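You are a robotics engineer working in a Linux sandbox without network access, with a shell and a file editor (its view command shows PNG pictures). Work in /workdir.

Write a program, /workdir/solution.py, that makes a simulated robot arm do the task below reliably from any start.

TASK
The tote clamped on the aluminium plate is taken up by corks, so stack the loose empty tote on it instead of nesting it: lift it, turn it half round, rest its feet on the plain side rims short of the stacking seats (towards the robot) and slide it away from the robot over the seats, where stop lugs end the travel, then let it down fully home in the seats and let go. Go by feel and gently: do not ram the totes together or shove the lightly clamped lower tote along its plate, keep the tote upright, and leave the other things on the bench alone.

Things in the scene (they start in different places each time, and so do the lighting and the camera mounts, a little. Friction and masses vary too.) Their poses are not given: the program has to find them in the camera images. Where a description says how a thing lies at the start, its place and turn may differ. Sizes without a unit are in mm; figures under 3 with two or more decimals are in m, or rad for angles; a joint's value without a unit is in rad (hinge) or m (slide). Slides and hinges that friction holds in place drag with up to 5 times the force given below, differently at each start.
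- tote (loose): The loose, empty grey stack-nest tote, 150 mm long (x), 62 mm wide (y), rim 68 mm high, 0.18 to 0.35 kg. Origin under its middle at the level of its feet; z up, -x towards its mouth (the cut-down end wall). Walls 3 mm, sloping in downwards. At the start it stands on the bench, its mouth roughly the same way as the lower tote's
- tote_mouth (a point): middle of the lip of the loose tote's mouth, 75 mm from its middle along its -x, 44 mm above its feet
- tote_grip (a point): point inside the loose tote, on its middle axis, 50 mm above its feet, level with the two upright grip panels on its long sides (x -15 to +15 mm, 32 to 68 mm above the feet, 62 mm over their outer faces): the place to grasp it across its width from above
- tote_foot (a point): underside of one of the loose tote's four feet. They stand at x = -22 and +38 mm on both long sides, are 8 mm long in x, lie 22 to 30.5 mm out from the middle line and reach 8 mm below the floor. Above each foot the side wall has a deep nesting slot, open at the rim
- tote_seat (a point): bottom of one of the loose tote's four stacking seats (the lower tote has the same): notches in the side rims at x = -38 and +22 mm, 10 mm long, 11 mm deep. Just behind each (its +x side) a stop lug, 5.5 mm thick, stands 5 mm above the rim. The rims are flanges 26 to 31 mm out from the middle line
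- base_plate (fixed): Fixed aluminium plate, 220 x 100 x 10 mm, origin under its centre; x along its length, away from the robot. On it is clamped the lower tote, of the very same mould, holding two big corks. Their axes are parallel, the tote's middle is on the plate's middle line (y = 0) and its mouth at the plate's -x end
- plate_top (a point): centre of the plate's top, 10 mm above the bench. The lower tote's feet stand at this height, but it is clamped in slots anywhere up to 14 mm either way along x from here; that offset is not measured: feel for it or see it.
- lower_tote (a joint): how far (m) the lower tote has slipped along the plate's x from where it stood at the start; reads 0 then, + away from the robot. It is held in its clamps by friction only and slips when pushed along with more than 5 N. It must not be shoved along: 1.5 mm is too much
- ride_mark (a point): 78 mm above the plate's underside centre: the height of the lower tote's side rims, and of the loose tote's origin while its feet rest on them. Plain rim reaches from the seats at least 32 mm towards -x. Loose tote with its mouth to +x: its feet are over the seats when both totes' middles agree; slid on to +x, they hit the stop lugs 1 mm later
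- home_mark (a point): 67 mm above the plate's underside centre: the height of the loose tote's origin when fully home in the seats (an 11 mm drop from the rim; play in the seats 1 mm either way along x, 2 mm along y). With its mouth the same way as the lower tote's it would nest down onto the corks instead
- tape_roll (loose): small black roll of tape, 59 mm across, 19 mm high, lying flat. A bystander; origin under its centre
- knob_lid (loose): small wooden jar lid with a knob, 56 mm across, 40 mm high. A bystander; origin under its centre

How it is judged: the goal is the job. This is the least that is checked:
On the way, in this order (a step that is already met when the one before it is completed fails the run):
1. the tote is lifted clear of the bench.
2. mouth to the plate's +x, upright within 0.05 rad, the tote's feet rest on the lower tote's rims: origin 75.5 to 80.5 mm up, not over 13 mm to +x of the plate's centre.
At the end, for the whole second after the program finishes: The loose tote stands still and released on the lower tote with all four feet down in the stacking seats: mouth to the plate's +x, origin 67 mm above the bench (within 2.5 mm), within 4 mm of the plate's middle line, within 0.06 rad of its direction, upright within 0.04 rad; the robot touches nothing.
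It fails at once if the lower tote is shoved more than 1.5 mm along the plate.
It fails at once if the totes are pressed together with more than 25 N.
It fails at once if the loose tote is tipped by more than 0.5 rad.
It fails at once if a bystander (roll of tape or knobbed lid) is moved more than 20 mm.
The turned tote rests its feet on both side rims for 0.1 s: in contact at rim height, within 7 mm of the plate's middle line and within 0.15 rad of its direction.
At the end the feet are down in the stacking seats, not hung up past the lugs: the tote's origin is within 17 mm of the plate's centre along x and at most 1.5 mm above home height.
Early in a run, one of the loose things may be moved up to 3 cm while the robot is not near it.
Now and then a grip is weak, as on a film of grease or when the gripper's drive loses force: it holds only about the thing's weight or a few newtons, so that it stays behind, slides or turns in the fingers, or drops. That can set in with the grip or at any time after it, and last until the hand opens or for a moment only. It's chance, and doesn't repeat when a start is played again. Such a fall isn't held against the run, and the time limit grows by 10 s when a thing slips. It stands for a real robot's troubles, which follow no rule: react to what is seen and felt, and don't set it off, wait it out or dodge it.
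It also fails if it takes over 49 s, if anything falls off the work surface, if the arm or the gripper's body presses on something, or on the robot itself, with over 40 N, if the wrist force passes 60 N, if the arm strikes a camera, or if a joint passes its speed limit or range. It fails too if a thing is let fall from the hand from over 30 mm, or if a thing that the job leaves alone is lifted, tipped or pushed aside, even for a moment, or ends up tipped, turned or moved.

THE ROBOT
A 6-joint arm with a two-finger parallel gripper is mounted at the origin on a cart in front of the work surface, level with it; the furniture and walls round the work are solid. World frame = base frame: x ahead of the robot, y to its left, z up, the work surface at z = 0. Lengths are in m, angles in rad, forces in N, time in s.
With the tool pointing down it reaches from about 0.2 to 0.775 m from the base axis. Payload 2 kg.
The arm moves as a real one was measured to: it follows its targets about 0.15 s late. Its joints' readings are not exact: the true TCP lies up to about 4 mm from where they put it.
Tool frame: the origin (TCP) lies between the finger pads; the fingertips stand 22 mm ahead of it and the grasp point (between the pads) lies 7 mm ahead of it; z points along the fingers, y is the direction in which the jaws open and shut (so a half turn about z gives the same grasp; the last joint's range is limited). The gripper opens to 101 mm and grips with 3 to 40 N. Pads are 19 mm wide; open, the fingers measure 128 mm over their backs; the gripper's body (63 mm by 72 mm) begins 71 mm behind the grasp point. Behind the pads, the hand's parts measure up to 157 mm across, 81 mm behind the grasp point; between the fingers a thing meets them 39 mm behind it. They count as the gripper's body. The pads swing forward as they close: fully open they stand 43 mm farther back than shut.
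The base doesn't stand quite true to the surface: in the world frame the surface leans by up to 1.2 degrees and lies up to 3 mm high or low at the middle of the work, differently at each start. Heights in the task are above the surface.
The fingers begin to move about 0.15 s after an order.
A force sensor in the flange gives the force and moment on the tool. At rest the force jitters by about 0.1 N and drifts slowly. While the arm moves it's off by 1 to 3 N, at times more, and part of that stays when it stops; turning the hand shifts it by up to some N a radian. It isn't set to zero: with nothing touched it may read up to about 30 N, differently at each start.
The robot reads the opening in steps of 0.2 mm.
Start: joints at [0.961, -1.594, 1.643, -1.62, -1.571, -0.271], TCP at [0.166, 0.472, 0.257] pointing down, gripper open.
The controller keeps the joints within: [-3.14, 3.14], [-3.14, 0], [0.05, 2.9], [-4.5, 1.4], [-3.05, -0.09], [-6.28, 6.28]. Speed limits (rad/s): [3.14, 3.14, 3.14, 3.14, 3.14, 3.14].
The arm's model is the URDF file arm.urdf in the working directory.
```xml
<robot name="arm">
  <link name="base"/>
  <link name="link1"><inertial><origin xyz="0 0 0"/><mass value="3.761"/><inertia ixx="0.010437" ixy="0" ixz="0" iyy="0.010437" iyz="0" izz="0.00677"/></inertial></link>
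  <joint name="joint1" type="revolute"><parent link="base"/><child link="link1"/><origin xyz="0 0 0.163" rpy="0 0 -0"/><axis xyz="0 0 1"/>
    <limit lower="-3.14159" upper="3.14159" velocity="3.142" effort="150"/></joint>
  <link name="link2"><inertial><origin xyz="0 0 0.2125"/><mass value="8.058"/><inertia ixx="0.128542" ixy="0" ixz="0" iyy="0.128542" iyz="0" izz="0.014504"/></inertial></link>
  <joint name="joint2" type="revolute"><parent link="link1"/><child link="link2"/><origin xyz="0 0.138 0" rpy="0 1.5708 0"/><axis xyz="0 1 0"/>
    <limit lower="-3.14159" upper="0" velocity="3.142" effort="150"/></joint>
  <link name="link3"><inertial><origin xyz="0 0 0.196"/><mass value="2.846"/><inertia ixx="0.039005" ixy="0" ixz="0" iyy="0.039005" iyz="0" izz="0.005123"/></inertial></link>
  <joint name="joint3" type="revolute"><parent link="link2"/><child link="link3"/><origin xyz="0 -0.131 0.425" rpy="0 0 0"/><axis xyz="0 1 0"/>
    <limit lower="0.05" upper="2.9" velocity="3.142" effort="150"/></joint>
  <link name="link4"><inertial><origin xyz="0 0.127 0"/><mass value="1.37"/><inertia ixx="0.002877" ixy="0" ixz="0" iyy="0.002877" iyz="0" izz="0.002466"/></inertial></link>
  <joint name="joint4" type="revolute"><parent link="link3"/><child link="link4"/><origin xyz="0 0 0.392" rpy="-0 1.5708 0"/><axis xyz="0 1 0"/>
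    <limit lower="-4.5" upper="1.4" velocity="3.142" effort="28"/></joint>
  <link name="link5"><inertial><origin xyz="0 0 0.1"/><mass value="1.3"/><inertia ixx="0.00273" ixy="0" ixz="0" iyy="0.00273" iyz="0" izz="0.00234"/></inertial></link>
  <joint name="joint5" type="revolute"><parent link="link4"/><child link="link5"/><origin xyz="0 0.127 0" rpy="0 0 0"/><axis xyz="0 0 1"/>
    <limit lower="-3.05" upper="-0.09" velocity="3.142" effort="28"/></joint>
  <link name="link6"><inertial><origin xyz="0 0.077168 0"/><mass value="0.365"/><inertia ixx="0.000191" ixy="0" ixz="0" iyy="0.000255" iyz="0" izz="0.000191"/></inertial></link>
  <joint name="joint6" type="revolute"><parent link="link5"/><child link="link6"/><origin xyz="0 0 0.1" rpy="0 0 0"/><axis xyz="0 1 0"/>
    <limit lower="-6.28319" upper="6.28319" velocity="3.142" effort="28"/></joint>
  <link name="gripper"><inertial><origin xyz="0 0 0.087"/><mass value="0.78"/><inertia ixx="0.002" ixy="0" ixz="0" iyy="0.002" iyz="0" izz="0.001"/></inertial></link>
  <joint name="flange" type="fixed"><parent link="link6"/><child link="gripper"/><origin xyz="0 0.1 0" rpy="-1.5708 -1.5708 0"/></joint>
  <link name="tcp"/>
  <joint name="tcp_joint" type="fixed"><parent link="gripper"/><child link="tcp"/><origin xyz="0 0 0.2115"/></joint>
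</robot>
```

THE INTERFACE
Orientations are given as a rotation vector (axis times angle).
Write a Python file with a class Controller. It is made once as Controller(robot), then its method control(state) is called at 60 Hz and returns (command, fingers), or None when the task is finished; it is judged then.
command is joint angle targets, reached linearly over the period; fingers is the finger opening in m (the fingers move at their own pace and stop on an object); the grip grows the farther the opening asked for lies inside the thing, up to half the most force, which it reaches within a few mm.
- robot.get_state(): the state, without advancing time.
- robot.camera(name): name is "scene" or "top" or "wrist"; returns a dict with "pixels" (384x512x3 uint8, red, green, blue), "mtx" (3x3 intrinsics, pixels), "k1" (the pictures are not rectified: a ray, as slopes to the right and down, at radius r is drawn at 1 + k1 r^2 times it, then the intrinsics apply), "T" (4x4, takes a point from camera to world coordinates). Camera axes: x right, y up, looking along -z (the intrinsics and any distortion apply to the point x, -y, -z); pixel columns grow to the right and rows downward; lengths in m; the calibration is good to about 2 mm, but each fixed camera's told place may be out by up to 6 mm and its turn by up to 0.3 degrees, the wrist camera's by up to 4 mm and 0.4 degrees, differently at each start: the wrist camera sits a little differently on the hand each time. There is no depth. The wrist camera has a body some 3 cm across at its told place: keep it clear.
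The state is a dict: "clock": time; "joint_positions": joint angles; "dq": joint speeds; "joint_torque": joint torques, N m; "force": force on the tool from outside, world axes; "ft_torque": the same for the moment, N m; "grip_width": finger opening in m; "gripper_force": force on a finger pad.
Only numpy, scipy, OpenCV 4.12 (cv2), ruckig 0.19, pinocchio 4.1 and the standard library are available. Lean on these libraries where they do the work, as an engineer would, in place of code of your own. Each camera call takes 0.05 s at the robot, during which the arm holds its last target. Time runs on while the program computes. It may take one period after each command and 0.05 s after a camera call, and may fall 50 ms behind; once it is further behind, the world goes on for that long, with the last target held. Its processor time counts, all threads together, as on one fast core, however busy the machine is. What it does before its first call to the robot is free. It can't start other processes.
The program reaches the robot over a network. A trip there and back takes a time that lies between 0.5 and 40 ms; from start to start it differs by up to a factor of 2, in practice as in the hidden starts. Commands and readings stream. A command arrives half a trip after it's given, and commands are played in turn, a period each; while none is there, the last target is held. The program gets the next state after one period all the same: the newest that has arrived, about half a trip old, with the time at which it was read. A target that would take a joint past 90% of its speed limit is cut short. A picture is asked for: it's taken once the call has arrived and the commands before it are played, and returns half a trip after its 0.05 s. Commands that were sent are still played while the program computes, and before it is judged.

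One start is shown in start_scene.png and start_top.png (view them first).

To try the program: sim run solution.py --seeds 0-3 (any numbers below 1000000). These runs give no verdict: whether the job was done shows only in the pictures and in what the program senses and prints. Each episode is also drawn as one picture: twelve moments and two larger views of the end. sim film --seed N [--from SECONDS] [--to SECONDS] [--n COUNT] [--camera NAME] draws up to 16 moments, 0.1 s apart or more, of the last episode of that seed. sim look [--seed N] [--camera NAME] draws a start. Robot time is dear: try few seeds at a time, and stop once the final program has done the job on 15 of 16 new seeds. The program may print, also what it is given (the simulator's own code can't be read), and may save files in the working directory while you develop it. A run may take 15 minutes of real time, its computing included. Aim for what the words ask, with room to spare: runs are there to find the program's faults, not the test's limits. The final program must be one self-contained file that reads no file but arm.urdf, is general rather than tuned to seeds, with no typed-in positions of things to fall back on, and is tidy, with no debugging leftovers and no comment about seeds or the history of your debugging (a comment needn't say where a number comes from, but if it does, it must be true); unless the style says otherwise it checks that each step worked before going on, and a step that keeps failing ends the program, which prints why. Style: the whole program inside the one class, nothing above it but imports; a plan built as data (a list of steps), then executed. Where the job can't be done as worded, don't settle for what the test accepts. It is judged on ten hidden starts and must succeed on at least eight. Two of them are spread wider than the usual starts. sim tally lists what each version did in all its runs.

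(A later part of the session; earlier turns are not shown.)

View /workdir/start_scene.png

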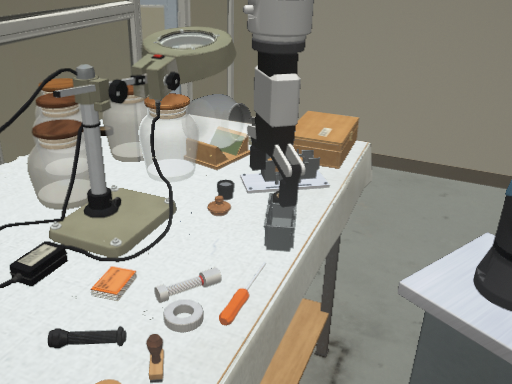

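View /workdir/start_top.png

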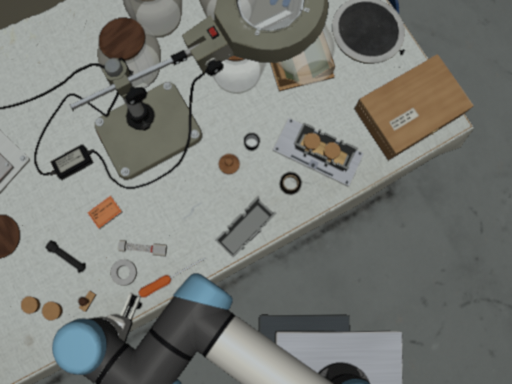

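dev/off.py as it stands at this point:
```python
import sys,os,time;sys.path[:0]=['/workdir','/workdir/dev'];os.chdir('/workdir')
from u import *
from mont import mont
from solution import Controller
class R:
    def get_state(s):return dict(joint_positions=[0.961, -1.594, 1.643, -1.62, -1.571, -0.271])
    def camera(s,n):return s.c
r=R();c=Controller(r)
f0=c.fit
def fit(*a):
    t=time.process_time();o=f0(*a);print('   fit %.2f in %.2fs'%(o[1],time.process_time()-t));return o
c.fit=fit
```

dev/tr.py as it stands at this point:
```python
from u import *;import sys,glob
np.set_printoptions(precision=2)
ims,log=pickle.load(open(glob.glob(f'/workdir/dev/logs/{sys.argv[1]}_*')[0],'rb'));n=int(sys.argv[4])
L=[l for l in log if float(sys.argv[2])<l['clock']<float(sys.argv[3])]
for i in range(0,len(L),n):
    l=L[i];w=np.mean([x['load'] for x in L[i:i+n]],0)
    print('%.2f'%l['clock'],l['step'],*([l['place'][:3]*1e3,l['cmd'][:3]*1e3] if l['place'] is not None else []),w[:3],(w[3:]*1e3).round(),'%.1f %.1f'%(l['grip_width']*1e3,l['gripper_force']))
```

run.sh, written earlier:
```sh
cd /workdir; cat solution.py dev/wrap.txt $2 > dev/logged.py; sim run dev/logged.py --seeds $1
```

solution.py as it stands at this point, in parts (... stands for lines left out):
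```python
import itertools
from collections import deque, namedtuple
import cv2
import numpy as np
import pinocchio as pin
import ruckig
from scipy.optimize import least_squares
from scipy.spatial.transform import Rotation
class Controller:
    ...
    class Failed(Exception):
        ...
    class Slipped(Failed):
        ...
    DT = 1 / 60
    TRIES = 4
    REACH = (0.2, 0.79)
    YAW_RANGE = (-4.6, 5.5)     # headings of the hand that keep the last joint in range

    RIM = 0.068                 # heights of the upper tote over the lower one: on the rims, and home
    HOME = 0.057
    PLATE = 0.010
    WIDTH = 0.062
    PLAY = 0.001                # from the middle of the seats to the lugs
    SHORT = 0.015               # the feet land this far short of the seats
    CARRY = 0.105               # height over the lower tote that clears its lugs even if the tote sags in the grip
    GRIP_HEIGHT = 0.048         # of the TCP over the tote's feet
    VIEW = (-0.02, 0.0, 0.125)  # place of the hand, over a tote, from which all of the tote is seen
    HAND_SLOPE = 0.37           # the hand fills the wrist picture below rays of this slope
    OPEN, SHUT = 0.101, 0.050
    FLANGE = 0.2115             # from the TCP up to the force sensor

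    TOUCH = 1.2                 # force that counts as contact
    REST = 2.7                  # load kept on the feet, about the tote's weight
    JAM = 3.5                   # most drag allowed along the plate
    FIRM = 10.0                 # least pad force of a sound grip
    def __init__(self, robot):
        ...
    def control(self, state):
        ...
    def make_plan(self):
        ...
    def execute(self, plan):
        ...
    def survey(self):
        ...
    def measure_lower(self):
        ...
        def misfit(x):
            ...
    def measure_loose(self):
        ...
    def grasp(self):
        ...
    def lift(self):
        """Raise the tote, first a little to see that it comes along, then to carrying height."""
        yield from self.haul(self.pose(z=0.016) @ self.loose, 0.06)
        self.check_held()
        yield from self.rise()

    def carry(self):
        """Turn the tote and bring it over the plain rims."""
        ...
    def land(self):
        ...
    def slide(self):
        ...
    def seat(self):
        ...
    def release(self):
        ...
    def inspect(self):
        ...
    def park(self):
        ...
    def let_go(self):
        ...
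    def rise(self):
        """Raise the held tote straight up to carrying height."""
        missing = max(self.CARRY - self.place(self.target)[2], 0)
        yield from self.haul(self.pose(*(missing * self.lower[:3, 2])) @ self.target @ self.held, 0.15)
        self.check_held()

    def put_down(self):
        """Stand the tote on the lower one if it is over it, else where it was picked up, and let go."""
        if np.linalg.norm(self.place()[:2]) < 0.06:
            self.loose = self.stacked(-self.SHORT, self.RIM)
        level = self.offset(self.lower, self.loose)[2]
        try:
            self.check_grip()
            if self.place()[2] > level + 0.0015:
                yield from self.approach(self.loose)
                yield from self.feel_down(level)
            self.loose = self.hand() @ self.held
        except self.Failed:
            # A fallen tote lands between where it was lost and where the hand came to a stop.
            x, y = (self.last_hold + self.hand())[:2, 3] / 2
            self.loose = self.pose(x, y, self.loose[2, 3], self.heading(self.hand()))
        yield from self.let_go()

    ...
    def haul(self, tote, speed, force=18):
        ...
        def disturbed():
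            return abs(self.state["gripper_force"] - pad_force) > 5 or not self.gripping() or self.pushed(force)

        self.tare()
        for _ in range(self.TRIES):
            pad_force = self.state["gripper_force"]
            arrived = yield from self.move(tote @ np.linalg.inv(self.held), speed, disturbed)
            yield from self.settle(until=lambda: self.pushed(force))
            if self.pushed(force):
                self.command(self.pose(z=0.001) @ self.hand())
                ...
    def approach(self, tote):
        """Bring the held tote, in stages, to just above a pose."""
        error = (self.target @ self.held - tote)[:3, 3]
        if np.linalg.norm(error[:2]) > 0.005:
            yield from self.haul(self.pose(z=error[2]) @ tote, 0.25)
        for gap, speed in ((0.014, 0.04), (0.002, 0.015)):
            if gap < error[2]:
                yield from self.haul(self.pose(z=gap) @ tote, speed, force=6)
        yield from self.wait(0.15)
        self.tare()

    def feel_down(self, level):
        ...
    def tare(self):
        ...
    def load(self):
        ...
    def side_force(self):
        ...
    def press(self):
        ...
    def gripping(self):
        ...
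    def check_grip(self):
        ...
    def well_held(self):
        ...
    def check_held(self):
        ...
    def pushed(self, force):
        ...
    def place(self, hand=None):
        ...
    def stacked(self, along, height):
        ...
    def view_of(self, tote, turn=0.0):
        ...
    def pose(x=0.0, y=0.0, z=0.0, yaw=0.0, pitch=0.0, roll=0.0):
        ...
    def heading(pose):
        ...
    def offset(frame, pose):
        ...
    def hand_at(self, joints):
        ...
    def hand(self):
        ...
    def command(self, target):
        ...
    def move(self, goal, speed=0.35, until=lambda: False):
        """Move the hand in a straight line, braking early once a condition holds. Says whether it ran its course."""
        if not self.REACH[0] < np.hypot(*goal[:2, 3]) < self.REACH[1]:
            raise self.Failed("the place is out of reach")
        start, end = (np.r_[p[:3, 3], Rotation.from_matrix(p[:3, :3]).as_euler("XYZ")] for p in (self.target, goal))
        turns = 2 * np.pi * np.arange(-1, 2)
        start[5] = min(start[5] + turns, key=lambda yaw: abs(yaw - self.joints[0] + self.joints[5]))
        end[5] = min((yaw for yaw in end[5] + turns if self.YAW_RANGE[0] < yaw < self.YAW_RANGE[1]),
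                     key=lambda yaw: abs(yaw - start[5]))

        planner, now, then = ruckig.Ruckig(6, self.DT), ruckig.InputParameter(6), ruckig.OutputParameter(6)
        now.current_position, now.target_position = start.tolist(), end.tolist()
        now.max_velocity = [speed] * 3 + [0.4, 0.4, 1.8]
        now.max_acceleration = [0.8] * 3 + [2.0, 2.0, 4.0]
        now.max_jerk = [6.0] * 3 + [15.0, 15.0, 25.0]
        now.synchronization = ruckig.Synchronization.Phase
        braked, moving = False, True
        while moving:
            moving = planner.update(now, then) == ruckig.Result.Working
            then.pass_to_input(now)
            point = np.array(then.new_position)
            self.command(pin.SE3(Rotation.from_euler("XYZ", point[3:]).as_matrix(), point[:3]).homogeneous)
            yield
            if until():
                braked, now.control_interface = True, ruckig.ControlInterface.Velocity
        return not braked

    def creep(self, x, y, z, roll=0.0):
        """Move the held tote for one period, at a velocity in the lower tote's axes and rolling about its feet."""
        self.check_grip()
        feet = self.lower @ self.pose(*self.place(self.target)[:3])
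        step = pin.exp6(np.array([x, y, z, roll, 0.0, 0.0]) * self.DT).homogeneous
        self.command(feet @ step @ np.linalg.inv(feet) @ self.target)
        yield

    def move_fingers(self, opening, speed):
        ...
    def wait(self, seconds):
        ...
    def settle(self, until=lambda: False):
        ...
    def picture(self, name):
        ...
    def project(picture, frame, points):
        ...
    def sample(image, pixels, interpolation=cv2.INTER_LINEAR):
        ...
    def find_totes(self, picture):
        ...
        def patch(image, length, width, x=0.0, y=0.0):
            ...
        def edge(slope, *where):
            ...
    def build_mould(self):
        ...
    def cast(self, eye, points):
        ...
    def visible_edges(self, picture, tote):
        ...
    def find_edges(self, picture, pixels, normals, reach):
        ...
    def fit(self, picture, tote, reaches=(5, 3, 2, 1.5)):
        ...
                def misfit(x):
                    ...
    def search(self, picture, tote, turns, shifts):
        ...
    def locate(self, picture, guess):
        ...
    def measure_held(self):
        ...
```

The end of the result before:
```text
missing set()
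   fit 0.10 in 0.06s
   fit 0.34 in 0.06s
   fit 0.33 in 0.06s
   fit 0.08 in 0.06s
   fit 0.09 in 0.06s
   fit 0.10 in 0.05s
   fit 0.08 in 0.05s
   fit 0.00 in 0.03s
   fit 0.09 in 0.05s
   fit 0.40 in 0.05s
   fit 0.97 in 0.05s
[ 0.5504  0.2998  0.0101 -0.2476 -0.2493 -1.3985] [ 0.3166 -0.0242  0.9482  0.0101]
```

```bash
cd /workdir; python3 - <<'E'
s=open('solution.py').read()
def rep(a,b):
    global s
    assert s.count(a)==1,a;s=s.replace(a,b)
rep('''        except self.Failed:
            # A fallen''','''        except self.Slipped:
            if self.gripping():
                raise
            # A fallen''')
rep('''@ self.held, 0.15)
        self.check_held()
''','''@ self.held, 0.15)
''')
rep('''        yield from self.rise()

    def carry''','''        yield from self.rise()
        self.check_held()

    def carry''')
rep('''        error = (self.target @ self.held - tote)[:3, 3]
        if np.linalg.norm(error[:2]) > 0.005:
            yield from self.haul(self.pose(z=error[2]) @ tote, 0.25)
''','''        def error():
            return (self.target @ self.held - tote)[:3, 3]

        if np.linalg.norm(error()[:2]) > 0.015:
            yield from self.rise()
            yield from self.haul(self.pose(z=error()[2]) @ tote, 0.25)
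''')
rep("if gap < error[2]:","if gap < error()[2]:")
open('solution.py','w').write(s)
E
inj(){ cat > dev/inj.txt <<E

Logged=Controller
class Controller(Logged):
    n=0
    def control(s,st):
        o=super().control(st)
        if s.cur=='$1' or s.n: s.n+=1
        if o and $2*60<s.n<$3*60: return o[0],max(o[1],$4)
        return o
E
}
python3 -c "import sys;sys.path.insert(0,'dev');import off" && { inj carry 0.7 0.95 0.066; bash dev/run.sh 9 dev/inj.txt; inj land 0.1 0.25 0.064; bash dev/run.sh 15 dev/inj.txt; }
```

```text
seed 9: ran (43.65 s, 2.84 s of it while the program computed)
  peaks (forces smoothed over 0.04 s; joint_speed as a share of its limit): {'wrist_N': 4.15, 'joint_speed': 0.74}
  printed:
    log 3355_
    0.0 survey [] 
    5.2 measure lower [0.41 0.9  0.51 0.91] mount [-2.21  1.65  0.72 -6.67  1.1  -0.12] lower [ 0.61  0.06  0.01 -0.    0.02  1.13]
    10.6 measure loose [0.22 0.66 0.87 0.92] [ 0.5   0.45 -0.   -0.02  0.01 -0.98]
    12.9 grasp [] held [ -0.01  -0.06 -48.14  -0.21   0.01   0.02] 
    15.2 lift [0.77 0.75] held [ -0.03   0.31 -48.48  -0.84   1.18  -0.84] 
    17.0 carry [] held [ -0.03   0.31 -48.48  -0.84   1.18  -0.84] 
    17.0 s: 'carry' failed: the tote has left the fingers
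    21.5 measure loose [0.1  0.37 0.33 0.11 0.13 0.   0.   0.06 0.   0.16 0.26 0.45 0.31 0.15 0.15 0.93 0.17 0.9 ] [ 0.55  0.3   0.01 -0.24 -0.26 -1.39]
    24.3 grasp [] held [  0.01  -0.01 -48.11  -0.1   -0.05  -0.03] 
    26.3 lift [0.75 0.74] held [  0.2    0.44 -48.09   1.19  -0.41  -1.24] 
    28.2 carry [0.76] held [  0.41   0.42 -47.8    1.59  -1.99  -1.96] 
    32.4 land [0.78 0.74 0.72] place [-15.11   0.26  67.86  -0.12   0.88  -0.56] load [-0.38  0.42  2.91  0.12  0.05  0.01] peak [0.96 1.57 4.93]
    37.2 slide [0.76] place [ 0.13  0.46 65.98  2.41  0.83 -0.58] load [ 0.1   0.31 -0.03 -0.    0.01  0.  ] peak [1.69 0.54 3.05]
    40.0 seat [0.72] place [ 0.23  0.38 56.84  2.37  0.44 -0.25] load [-0.12  0.01  2.97  0.06  0.02  0.01] peak [0.72 1.15 4.96]
    41.8 release [] 
    42.2 inspect [0.93] [ 0.03  0.76 57.35  2.56 -4.35  0.29]
    42.2 s: the tote is stacked
seed 9 drawn, picture: /workdir/pics/film_19_9.png
1 run
seed 15: ran (39.62 s, 1.18 s of it while the program computed)
  peaks (forces smoothed over 0.04 s; joint_speed as a share of its limit): {'wrist_N': 40.66, 'joint_speed': 0.69}
  printed:
    log 1347_
    0.0 survey [] 
    5.2 measure lower [0.38 0.91 0.53 0.9 ] mount [ 2.87  0.6   0.26  0.6  -0.77  0.26] lower [ 0.61  0.04  0.    0.01 -0.    0.76]
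    10.3 measure loose [0.15 0.66 0.91 0.91] [ 0.44  0.26 -0.    0.02  0.01 -0.99]
    12.6 grasp [] held [ -0.04  -0.08 -48.15  -0.23   0.15  -0.01] 
    14.9 lift [0.78 0.78] held [  0.14   0.19 -48.42   1.24   1.19  -0.33] 
    16.8 carry [0.73] held [  0.2    0.24 -48.4    1.9    0.82  -1.  ] 
    17.7 land [] place [-14.06  -0.09  99.14  -2.1   -2.51   0.04] load [ 0.61  5.04 20.16  2.04 -0.25 -0.03] peak [ 5.84 10.96 44.19]
    17.7 s: 'land' failed: the tote has left the fingers
    19.7 measure loose [0.94] [ 0.59  0.03  0.07  0.01  0.02 -2.37]
    22.0 grasp [] held [  0.03   0.01 -48.16  -0.09  -0.14  -0.  ] 
    23.7 lift [0.73 0.74] held [  0.18   0.08 -48.61  -0.5    1.2   -1.51] 
    24.4 carry [0.74] held [  0.16   0.08 -48.63  -0.46   1.25  -1.53] 
    28.4 land [0.73 0.75 0.75] place [-14.94   0.1   67.97   0.06  -1.36   0.24] load [-0.18  0.23  3.06  0.06  0.01 -0.  ] peak [0.76 1.05 4.66]
    33.1 slide [0.73] place [ 0.03  0.29 66.31  0.89  0.08  0.14] load [ 0.25  0.24 -0.18 -0.01  0.01 -0.  ] peak [1.6  0.57 3.18]
    35.9 seat [0.76] place [ 0.15  0.19 57.01  0.38 -1.52  0.43] load [-0.28  0.35  3.1   0.08  0.01 -0.  ] peak [1.01 1.07 4.74]
    37.8 release [] 
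    38.1 inspect [0.93] [ 0.04  0.18 57.15  1.24 -6.07  0.33]
    38.1 s: the tote is stacked
seed 15 drawn, picture: /workdir/pics/film_20_15.png
1 run
```

```bash
cd /workdir; python3 dev/tr.py 1347 16.85 18.3 2
```

```text
16.89 land [-15.21   0.14 104.7 ] [-15.06  -0.06 104.99] [ 0.05 -0.03 -0.04] [11.  0.  2.] 61.7 23.0
16.93 land [-15.19   0.13 104.72] [-15.06  -0.06 104.73] [ 0.07  0.   -0.07] [12.  0.  3.] 61.7 23.0
16.96 land [-15.18   0.14 104.71] [-15.06  -0.05 104.04] [ 0.01 -0.08 -0.  ] [13.  1.  2.] 61.7 23.0
16.99 land [-15.19   0.14 104.7 ] [-15.05  -0.04 102.93] [-0.01 -0.13  0.11] [15.  3.  3.] 61.7 23.0
17.02 land [-15.18   0.11 104.65] [-15.04  -0.03 101.62] [0.06 0.   0.19] [18.  4.  5.] 61.7 23.0
17.06 land [-15.15   0.1  104.48] [-15.03  -0.02 100.29] [0.18 0.05 0.17] [15.  5.  4.] 61.7 23.0
17.09 land [-15.14   0.09 104.11] [-15.03  -0.02  98.96] [0.25 0.04 0.2 ] [13.  2.  3.] 61.7 23.0
17.12 land [-15.12   0.07 103.48] [-15.02  -0.01  97.62] [0.27 0.05 0.24] [12. -4.  3.] 61.7 23.0
17.16 land [-15.11   0.1  102.64] [-15.01   0.    96.29] [0.18 0.29 1.03] [59. 30.  2.] 62.1 1.2
17.19 land [-15.05   0.01 101.74] [-15.     0.01  95.08] [0.04 0.34 2.42] [58. 36.  4.] 63.9 0.0
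17.23 land [-15.    -0.03 100.73] [-15.     0.02  94.2 ] [0.03 0.13 2.97] [ 8. 13. 11.] 63.9 0.0
17.26 land [-14.99  -0.04  99.6 ] [-14.99   0.02  93.79] [-0.    0.27  2.83] [13. 15.  7.] 64.1 0.0
17.29 land [-15.    -0.01  98.39] [-14.99   0.02  93.69] [-0.39  0.81  3.08] [180.  59.   5.] 63.5 1.1
17.32 land [-15.     0.01  97.24] [-14.99   0.02  93.69] [-1.1   1.58  5.12] [519. 256.  25.] 59.9 0.0
17.36 land [-14.9    0.05  96.54] [-15.     0.07  97.71] [-3.2   5.31 21.65] [2176.  929.   88.] 56.7 19.6
17.39 land [-14.28  -0.2   97.11] [-15.     0.07  97.71] [-5.48  9.69 40.43] [4082. 1564.  134.] 54.7 20.9
17.43 land [-13.99  -0.36  97.56] [-15.     0.07  97.71] [-5.76 10.87 44.15] [4559. 1614.  125.] 53.5 20.8
17.46 land [-13.9   -0.27  98.2 ] [-15.     0.07  97.71] [-4.65 10.67 41.85] [4425. 1296.   94.] 51.5 19.2
17.49 land [-13.81  -0.29  98.75] [-15.     0.07  97.71] [-2.84  8.85 34.77] [3706.  750.   49.] 50.7 13.2
17.52 land [-13.89  -0.21  98.93] [-15.     0.07  97.71] [-1.34  6.9  27.7 ] [2937.  328.   16.] 50.5 11.4
17.56 land [-13.97  -0.18  99.02] [-15.     0.07  97.71] [-0.62  6.15 24.57] [2570.  104.   -5.] 50.5 10.3
17.59 land [-14.02  -0.13  99.06] [-15.     0.07  97.71] [-0.16  5.65 22.76] [2354.  -38.  -16.] 50.3 9.6
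17.62 land [-14.04  -0.11  99.11] [-15.     0.07  97.71] [ 0.13  5.38 21.56] [2216. -126.  -21.] 50.3 9.2
17.66 land [-14.06  -0.1   99.14] [-15.     0.07  97.71] [ 0.32  5.33 20.88] [2131. -186.  -24.] 50.3 8.9
17.69 land [-14.09  -0.08  99.12] [-15.     0.07  97.71] [ 0.53  5.18 20.41] [2072. -225.  -27.] 50.3 8.7
17.73 land [-14.06  -0.09  99.14] [-15.     0.07  97.71] [ 0.64  4.96 20.09] [2026. -257.  -33.] 50.3 8.6
17.76 land [-14.07  -0.08  99.15] [-15.     0.07  97.71] [ 0.77  4.74 19.99] [1989. -287.  -38.] 50.3 8.6
17.79 land [-14.07  -0.06  99.14] [-15.     0.07  97.71] [ 0.91  4.71 19.88] [1964. -306.  -40.] 50.3 8.5
17.82 land [-14.07  -0.06  99.15] [-15.     0.07  97.71] [ 0.92  4.69 19.8 ] [1952. -316.  -40.] 50.3 8.5
17.86 land [-14.08  -0.08  99.16] [-15.     0.07  97.71] [ 0.88  4.62 19.74] [1941. -323.  -41.] 50.3 8.5
17.89 land [-14.08  -0.06  99.16] [-15.     0.07  97.71] [ 0.88  4.66 19.76] [1936. -326.  -42.] 50.3 8.5
17.93 land [-14.09  -0.07  99.16] [-15.     0.07  97.71] [ 0.98  3.69 18.14] [1603. -371.  -46.] 50.5 6.8
17.96 land [-14.17  -0.19  99.01] [-15.     0.07  97.71] [ 1.33  0.75 13.09] [ 533. -486.  -54.] 51.7 2.9
17.99 land [-14.42  -0.3   98.69] [-15.     0.07  97.71] [ 1.03 -1.58  8.01] [-388. -365.  -46.] 53.3 1.3
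18.02 land [-14.7   -0.26  98.37] [-15.     0.07  97.71] [ 0.32 -1.15  5.19] [-370.  -75.  -19.] 54.9 0.3
18.06 land [-14.9   -0.05  98.01] [-15.     0.07  97.71] [ 0.09 -0.    3.6 ] [-73.  31.  -3.] 56.3 0.0
18.09 land [-14.98   0.06  97.83] [-15.     0.07  97.71] [0.14 0.33 3.07] [21. 38. -2.] 57.9 0.0
18.12 land [-14.98   0.08  97.77] [-15.     0.07  97.71] [0.17 0.23 3.13] [20. 34.  1.] 59.5 0.0
18.16 land [-15.     0.07  97.74] [-15.     0.07  97.71] [0.03 0.17 3.28] [17. 32.  2.] 61.1 0.0
18.19 land [-15.     0.07  97.72] [-15.     0.07  97.71] [0.02 0.21 3.36] [16. 33.  2.] 62.7 0.0
18.23 land [-14.99   0.07  97.74] [-15.     0.07  97.71] [-0.02  0.09  3.39] [14. 35.  4.] 64.3 0.0
18.26 land [-15.     0.08  97.72] [-15.     0.07  97.71] [-0.02  0.04  3.33] [13. 38.  5.] 65.9 0.0
18.29 land [-15.01   0.06  97.71] [-15.     0.07  97.71] [0.09 0.13 3.37] [15. 37.  4.] 67.3 0.0
```

```bash
cd /workdir; python3 - <<'E'
s=open('solution.py').read()
def rep(a,b):
    global s
    assert s.count(a)==1,a;s=s.replace(a,b)
rep("CARRY = 0.105               # height over the lower tote that clears its lugs even if the tote sags in the grip","CARRY = 0.091               # clears the lugs, yet a tote that slips down onto the rims stays between the pads")
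rep("((0.014, 0.04), (0.002, 0.015))","((0.026, 0.06), (0.002, 0.018))")
rep("0.101, 0.050","0.101, 0.054")
rep('''            if until():
                braked,''','''            if until():
                if speed <= self.SLOW:
                    self.halt()
                    return False
                braked,''')
rep('''    def creep(''','''    def halt(self, lift=0.0):
        """Take the target back to where the lagging hand is."""
        self.command(self.pose(*((self.hand() - self.target)[:3, 3] + [0, 0, lift])) @ self.target)

    def creep(''')
rep("self.command(self.pose(z=0.001) @ self.hand())","self.halt(lift=0.003)")
rep("    YAW_RANGE","    SLOW = 0.06                 # speed up to which the hand may be halted without braking\n    YAW_RANGE")
rep("braking early once","stopping early once")
open('solution.py','w').write(s)
E
python3 -c "import sys;sys.path.insert(0,'dev');import off" && bash dev/run.sh 15 dev/inj.txt; sed -n 1,420p solution.py
```

```text
seed 15: ran (38.16 s, 1.16 s of it while the program computed)
  peaks (forces smoothed over 0.04 s; joint_speed as a share of its limit): {'wrist_N': 3.89, 'joint_speed': 0.69}
  printed:
    log 1347_
    0.0 survey [] 
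    5.1 measure lower [0.46 0.92 0.53 0.92] mount [ 2.73  0.51  0.22  1.1  -1.4  -0.04] lower [ 0.61  0.04  0.    0.01 -0.    0.76]
    10.2 measure loose [0.18 0.65 0.92 0.96] [ 0.44  0.26 -0.    0.02  0.01 -0.99]
    12.5 grasp [] held [ -0.03  -0.08 -48.14  -0.25   0.13  -0.02] 
    14.6 lift [0.78 0.78] held [  0.26   0.23 -48.27   1.32   0.16   0.07] 
    16.5 carry [0.72] held [  0.2    0.31 -48.33   2.4    0.78  -0.5 ] 
    17.2 land [0.27 0.77] place [-17.2    0.4   67.57   3.97  -7.99  -2.15] load [-0.   -0.39  0.68 -0.04 -0.02  0.02] peak [0.67 0.55 4.85]
    17.2 s: 'land' failed: the tote shifts or catches on the way
    19.3 measure loose [0.95] [ 0.59  0.03  0.07  0.01  0.02 -2.38]
    21.5 grasp [] held [  0.06   0.02 -48.17  -0.11  -0.17  -0.05] 
    23.0 lift [0.72 0.72] held [  0.17   0.14 -48.65  -0.25   0.72  -1.62] 
    23.7 carry [0.72] held [  0.17   0.15 -48.65  -0.31   0.63  -1.68] 
    27.0 land [0.72 0.72] place [-14.94   0.11  68.01   0.35  -1.     0.14] load [-0.29  0.09  3.07  0.06  0.02  0.  ] peak [0.99 0.75 4.7 ]
    31.7 slide [0.72] place [-0.01  0.29 66.41  1.48  0.39 -0.01] load [-0.51  0.18  0.17 -0.01 -0.01 -0.02] peak [2.28 0.55 3.26]
    34.6 seat [0.75] place [ 0.08  0.21 57.07  1.35 -1.1   0.38] load [-0.71  0.16  3.03  0.05 -0.   -0.  ] peak [1.48 0.9  4.91]
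    36.3 release [] 
    36.7 inspect [0.94] [-0.07  0.27 57.24  1.62 -4.52  0.39]
    36.7 s: the tote is stacked
seed 15 drawn, picture: /workdir/pics/film_21_15.png
1 run
import itertools
from collections import deque, namedtuple

import cv2
import numpy as np
import pinocchio as pin
import ruckig
from scipy.optimize import least_squares
from scipy.spatial.transform import Rotation


class Controller:
    """Stacks the loose tote, turned half round, on the clamped one.

    The top camera finds both totes roughly. A solid model of the mould is then fitted to the edges in wrist
    pictures, of the held tote too, so that camera and arm errors cancel between the two totes. Rims, lugs and
    seats are found by feel.

    Poses are 4x4 matrices. The "hand" frame lies at the TCP with z up and x towards the wrist camera, parallel
    to the frame of a held tote. Whatever takes time is a generator that yields once per control period.
    """

    class Failed(Exception):
        """A step did not have its intended result."""

    class Slipped(Failed):
        """The tote has moved in the fingers, or left them."""

    Step = namedtuple("Step", "name action remedy resume")

    DT = 1 / 60
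    TRIES = 4
    REACH = (0.2, 0.79)
    SLOW = 0.06                 # speed up to which the hand may be halted without braking
    YAW_RANGE = (-4.6, 5.5)     # headings of the hand that keep the last joint in range

    RIM = 0.068                 # heights of the upper tote over the lower one: on the rims, and home
    HOME = 0.057
    PLATE = 0.010
    WIDTH = 0.062
    PLAY = 0.001                # from the middle of the seats to the lugs
    SHORT = 0.015               # the feet land this far short of the seats
    CARRY = 0.091               # clears the lugs, yet a tote that slips down onto the rims stays between the pads
    GRIP_HEIGHT = 0.048         # of the TCP over the tote's feet
    VIEW = (-0.02, 0.0, 0.125)  # place of the hand, over a tote, from which all of the tote is seen
    HAND_SLOPE = 0.37           # the hand fills the wrist picture below rays of this slope
    OPEN, SHUT = 0.101, 0.054
    FLANGE = 0.2115             # from the TCP up to the force sensor

    TOUCH = 1.2                 # force that counts as contact
    REST = 2.7                  # load kept on the feet, about the tote's weight
    JAM = 3.5                   # most drag allowed along the plate
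    FIRM = 10.0                 # least pad force of a sound grip

    def __init__(self, robot):
        cv2.setNumThreads(1)
        self.robot = robot
        self.arm = pin.buildModelFromUrdf("arm.urdf")
        self.arm_data = self.arm.createData()
        self.tcp_frame = self.arm.getFrameId("tcp")
        self.flip = np.diag([1.0, -1.0, -1.0, 1.0])
        self.build_mould()

        self.state = robot.get_state()
        self.wrenches = deque(maxlen=12)
        self.zero = np.zeros(6)
        self.joints = np.array(self.state["joint_positions"])
        self.fingers = self.OPEN
        self.parked = self.target = self.hand_at(self.joints)
        self.mount_error = np.eye(4)
        self.lower = self.loose = None      # the totes in the world, as last seen standing
        self.held = None                    # the loose tote in the hand
        self.last_hold = None               # the hand when the tote was last felt in it
        self.lower_measured = False
        self.rim_level = self.RIM           # height of the rims as felt
        self.job = self.execute(self.make_plan())

    def control(self, state):
        self.state = state
        self.wrenches.append(np.r_[state["force"], state["ft_torque"]])
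        if self.gripping():
            self.last_hold = self.hand()
        try:
            next(self.job)
        except StopIteration:
            return None
        return self.joints, self.fingers

    # ---------------------------------------------------------------- plan

    def make_plan(self):
        """The steps in order, each with what to do if it fails and the step to resume from after that."""
        return [
            self.Step("survey", self.survey, self.park, "survey"),
            self.Step("measure lower", self.measure_lower, self.park, "survey"),
            self.Step("measure loose", self.measure_loose, self.park, "survey"),
            self.Step("grasp", self.grasp, self.let_go, "measure loose"),
            self.Step("lift", self.lift, self.put_down, "measure loose"),
            self.Step("carry", self.carry, self.put_down, "measure loose"),
            self.Step("land", self.land, self.rise, "carry"),
            self.Step("slide", self.slide, self.rise, "carry"),
            self.Step("seat", self.seat, self.rise, "carry"),
            self.Step("release", self.release, self.let_go, "inspect"),
            self.Step("inspect", self.inspect, self.let_go, "measure loose"),
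        ]

    def execute(self, plan):
        """Run the plan. After a slip, in whatever step, the tote is put down and gripped anew."""
        names = [step.name for step in plan]
        failures = dict.fromkeys(names, 0)
        index, remedy = 0, None
        while index < len(plan):
            step = plan[index]
            try:
                if remedy:
                    yield from remedy()
                yield from step.action()
                index, remedy = index + 1, None
            except self.Failed as reason:
                print(f"{self.state['clock']:.1f} s: '{step.name}' failed: {reason}")
                failures[step.name] += 1
                if failures[step.name] >= self.TRIES:
                    print(f"Giving up: '{step.name}' keeps failing")
                    return
                if isinstance(reason, self.Slipped):
                    index, remedy = names.index("measure loose"), self.put_down
                else:
                    index, remedy = names.index(step.resume), step.remedy
        print(f"{self.state['clock']:.1f} s: the tote is stacked")

    # ---------------------------------------------------------------- steps

    def survey(self):
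        """Find the totes roughly in the top camera's picture."""
        yield
        lower, self.loose = self.find_totes(self.picture("top"))
        if not self.lower_measured:
            self.lower = lower
        if self.lower is None or self.loose is None:
            raise self.Failed("the top camera does not show both totes")

    def measure_lower(self):
        """Look from the side, then with the heading for stacking; the pair also calibrates the camera's mount."""
        if self.lower_measured:
            return
        views = []
        for turn in (np.pi / 2, np.pi):
            yield from self.move(self.view_of(self.lower, turn))
            yield from self.settle()
            picture = self.picture("wrist")
            self.lower = self.locate(picture, self.lower)
            views.append((picture["T"], np.linalg.inv(picture["T"]) @ self.lower))

        def misfit(x):
            mount, tote = pin.exp6(x[:6]).homogeneous, self.lower @ pin.exp6(x[6:]).homogeneous
            errors = [self.offset(tote, camera @ mount @ seen) / np.repeat([0.0002, 0.002], 3)
                      for camera, seen in views]
            return np.concatenate(errors + [x[:6] / np.repeat([0.003, 0.005], 3)])

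        result = least_squares(misfit, np.zeros(12), method="lm")
        if np.abs(result.fun).max() > 5:
            raise self.Failed("the two views of the lower tote disagree")
        self.mount_error = pin.exp6(result.x[:6]).homogeneous
        self.lower = self.lower @ pin.exp6(result.x[6:]).homogeneous
        self.lower_measured = True

    def measure_loose(self):
        """Hover over the loose tote until it is seen from straight above."""
        for _ in range(self.TRIES):
            expected = self.loose
            yield from self.move(self.view_of(expected))
            yield from self.settle()
            self.loose = self.locate(self.picture("wrist"), expected)
            change = self.offset(expected, self.loose)
            if np.linalg.norm(change[:2]) < 0.02 and abs(change[5]) < 0.3:
                return
        raise self.Failed("the loose tote is never where it was last seen")

    def grasp(self):
        yield from self.move(self.loose @ self.pose(z=self.GRIP_HEIGHT + 0.03))
        self.tare()
        if not (yield from self.move(self.loose @ self.pose(z=self.GRIP_HEIGHT), 0.08, lambda: self.pushed(10))):
            raise self.Failed("something is in the way of the hand")
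        yield from self.move_fingers(self.WIDTH + 0.006, 0.12)
        yield from self.move_fingers(self.SHUT, 0.05)
        yield from self.wait(0.25)
        if not self.gripping() or self.state["gripper_force"] < self.FIRM:
            raise self.Failed("the fingers have no firm hold on the grip panels")
        self.held = np.linalg.inv(self.hand()) @ self.loose

    def lift(self):
        """Raise the tote, first a little to see that it comes along, then to carrying height."""
        yield from self.haul(self.pose(z=0.016) @ self.loose, 0.06)
        self.check_held()
        yield from self.rise()
        self.check_held()

    def carry(self):
        """Turn the tote and bring it over the plain rims."""
        yield from self.haul(self.stacked(-self.SHORT, self.CARRY), 0.25)
        self.check_held()

    def land(self):
        """Rest the feet on the rims, short of the seats."""
        yield from self.approach(self.stacked(-self.SHORT, self.RIM))
        felt = yield from self.feel_down(self.RIM)
        self.measure_held()
        self.check_held()
        _, across, self.rim_level, *turn = self.place()
        if not felt or max(abs(across), abs(self.rim_level - self.RIM)) > 0.002 or np.linalg.norm(turn) > 0.03:
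            raise self.Failed("the feet do not rest squarely on the rims")

    def slide(self):
        """Ride along the rims, slowly over the seats, until the lugs push back; then ease off them.

        On the way the tote gives to the rolling moment, so that both rims share the load.
        """
        while True:
            along, _, height = self.place()[:3]
            load, drag = self.load(), -self.side_force()[0]
            stopped = drag > (self.JAM if along < -self.PLAY else min(self.TOUCH + 0.6 * max(load[2], 0), self.JAM))
            ahead = self.place(self.target)[0] - along
            if stopped or along + ahead > self.PLAY + 0.002 or height < self.rim_level - 0.004:
                break
            speed = np.interp(along, [-0.005, -0.002], [0.007, 0.0015])
            roll = np.clip(0.05 * load[3], -0.003, 0.003)
            yield from self.creep(speed, 0.0, self.press(), roll)
        back = self.pose(*(-(ahead + self.PLAY) * self.lower[:3, 0]))
        yield from self.move(back @ self.target, speed=0.01)
        yield from self.settle()
        slip = self.measure_held()
        along, _, height = self.place()[:3]
        if abs(along) > 2 * self.PLAY or not (stopped or height < self.rim_level - 0.002):
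            raise (self.Slipped if slip > self.PLAY else self.Failed)("the feet have not come up to the lugs")

    def seat(self):
        """Let the feet down until the seats carry the tote."""
        yield from self.feel_down(self.rim_level - self.RIM + self.HOME)
        slip = self.measure_held()
        if self.place()[2] > self.HOME + 0.0015:
            raise (self.Slipped if slip > self.PLAY else self.Failed)("the feet hang up above the seats")

    def release(self):
        self.loose = self.hand() @ self.held
        yield from self.let_go()
        if self.state["grip_width"] < self.WIDTH + 0.01:
            raise self.Failed("the fingers do not open")

    def inspect(self):
        yield from self.settle()
        self.loose = self.locate(self.picture("wrist"), self.loose)
        error = self.offset(self.stacked(0.0, self.HOME), self.loose)
        if np.any(np.abs(error) > [0.003, 0.0035, 0.002, 0.025, 0.025, 0.05]):
            raise self.Failed("the tote does not stand home in the seats")

    # ---------------------------------------------------------------- remedies

    def park(self):
        """Take the arm out of the top camera's view."""
        yield from self.move(self.parked)
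        yield from self.settle()

    def let_go(self):
        yield from self.move_fingers(max(self.WIDTH + 0.006, self.fingers), 0.05)
        yield from self.move_fingers(self.OPEN, 0.12)
        yield from self.wait(0.2)
        self.held = None
        yield from self.move(self.view_of(self.loose), speed=0.15)

    def rise(self):
        """Raise the held tote straight up to carrying height."""
        missing = max(self.CARRY - self.place(self.target)[2], 0)
        yield from self.haul(self.pose(*(missing * self.lower[:3, 2])) @ self.target @ self.held, 0.15)

    def put_down(self):
        """Stand the tote on the lower one if it is over it, else where it was picked up, and let go."""
        if np.linalg.norm(self.place()[:2]) < 0.06:
            self.loose = self.stacked(-self.SHORT, self.RIM)
        level = self.offset(self.lower, self.loose)[2]
        try:
            self.check_grip()
            if self.place()[2] > level + 0.0015:
                yield from self.approach(self.loose)
                yield from self.feel_down(level)
            self.loose = self.hand() @ self.held
        except self.Slipped:
            if self.gripping():
                raise
            # A fallen tote lands between where it was lost and where the hand came to a stop.
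            x, y = (self.last_hold + self.hand())[:2, 3] / 2
            self.loose = self.pose(x, y, self.loose[2, 3], self.heading(self.hand()))
        yield from self.let_go()

    # ---------------------------------------------------------------- touch

    def haul(self, tote, speed, force=18):
        """Take the held tote to a pose and look how it sits in the hand.

        A jump in the pads' force means that it has shifted: then stop, look and aim again.
        """
        def disturbed():
            return abs(self.state["gripper_force"] - pad_force) > 5 or not self.gripping() or self.pushed(force)

        self.tare()
        for _ in range(self.TRIES):
            pad_force = self.state["gripper_force"]
            arrived = yield from self.move(tote @ np.linalg.inv(self.held), speed, disturbed)
            yield from self.settle(until=lambda: self.pushed(force))
            if self.pushed(force):
                self.halt(lift=0.003)
                yield from self.settle()
                arrived = False
            self.measure_held()
            if arrived:
                return
            if not self.well_held():
                break
        raise self.Slipped("the tote shifts or catches on the way")

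    def approach(self, tote):
        """Bring the held tote, in stages, to just above a pose."""
        def error():
            return (self.target @ self.held - tote)[:3, 3]

        if np.linalg.norm(error()[:2]) > 0.015:
            yield from self.rise()
            yield from self.haul(self.pose(z=error()[2]) @ tote, 0.25)
        for gap, speed in ((0.026, 0.06), (0.002, 0.018)):
            if gap < error()[2]:
                yield from self.haul(self.pose(z=gap) @ tote, speed, force=6)
        yield from self.wait(0.15)
        self.tare()

    def feel_down(self, level):
        """Lower the tote, giving way sideways, onto a support expected at a level. Says whether it was felt."""
        carried = 0
        for _ in range(round(6 / self.DT)):
            gap = self.place()[2] - level
            carried = carried + 1 if self.load()[2] > self.TOUCH else 0
            if carried * self.DT > 0.6:
                return True
            if gap < -0.0025:
                break
            sink = self.press() if carried else -np.interp(gap, [0.003, 0.006], [0.0025, 0.008])
            side = self.side_force()
            yield from self.creep(*(0.0003 * (side - np.clip(side, -0.5, 0.5))), sink)
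        return False

    def tare(self):
        self.zero = np.mean(self.wrenches, axis=0)

    def load(self):
        """Smoothed force and moment on the tool since the last tare, in the lower tote's axes."""
        wrench = np.mean(list(self.wrenches)[-4:], axis=0) - self.zero
        return (wrench.reshape(2, 3) @ self.lower[:3, :3]).ravel()

    def side_force(self):
        """Level force on the feet, from the moments, which are steadier than the forces while the arm moves."""
        roll, pitch = self.load()[3:5]
        return np.array([-pitch, roll]) / (self.FLANGE - self.held[2, 3])

    def press(self):
        """Vertical speed that brings the load on the feet towards the resting load."""
        return np.clip(0.0003 * (self.load()[2] - self.REST), -0.003, 0.003)

    def gripping(self):
        return abs(self.state["grip_width"] - self.WIDTH) < 0.004

    def check_grip(self):
        if not self.gripping():
            raise self.Slipped("the tote has left the fingers")

    def well_held(self):
        """A small slip is allowed for in the motions that follow; a large one needs a new grip."""
        slip = self.offset(self.pose(z=-self.GRIP_HEIGHT), self.held)
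        return np.linalg.norm(slip[:3]) < 0.011 and np.linalg.norm(slip[3:]) < 0.12

    def check_held(self):
        if not self.well_held():
            raise self.Slipped("the tote has slipped in the fingers")

    def pushed(self, force):
        return np.linalg.norm(self.load()[:3]) > force

    def place(self, hand=None):
        """Offset of the held tote from the lower one, not counting the half turn."""
        hand = self.hand() if hand is None else hand
        return self.offset(self.lower, hand @ self.held @ self.pose(yaw=np.pi))

    def stacked(self, along, height):
        """Pose of a tote turned half round over the lower one."""
        return self.lower @ self.pose(along, 0.0, height, np.pi)

    def view_of(self, tote, turn=0.0):
        """Upright pose of the hand for looking at a tote."""
        return self.pose(*tote[:3, 3], self.heading(tote) + turn) @ self.pose(*self.VIEW)

    # ---------------------------------------------------------------- motion

    @staticmethod
    def pose(x=0.0, y=0.0, z=0.0, yaw=0.0, pitch=0.0, roll=0.0):
        return pin.SE3(pin.rpy.rpyToMatrix(roll, pitch, float(yaw)), np.array([x, y, z], float)).homogeneous

    @staticmethod
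    def heading(pose):
        return np.arctan2(pose[1, 0], pose[0, 0])

    @staticmethod
    def offset(frame, pose):
        """Position and rotation vector of a pose in another frame."""
        relative = np.linalg.inv(frame) @ pose
        return np.r_[relative[:3, 3], pin.log3(relative[:3, :3])]

    def hand_at(self, joints):
        pin.framesForwardKinematics(self.arm, self.arm_data, np.asarray(joints))
        return self.arm_data.oMf[self.tcp_frame].homogeneous @ self.flip

    def hand(self):
        return self.hand_at(self.state["joint_positions"])
```

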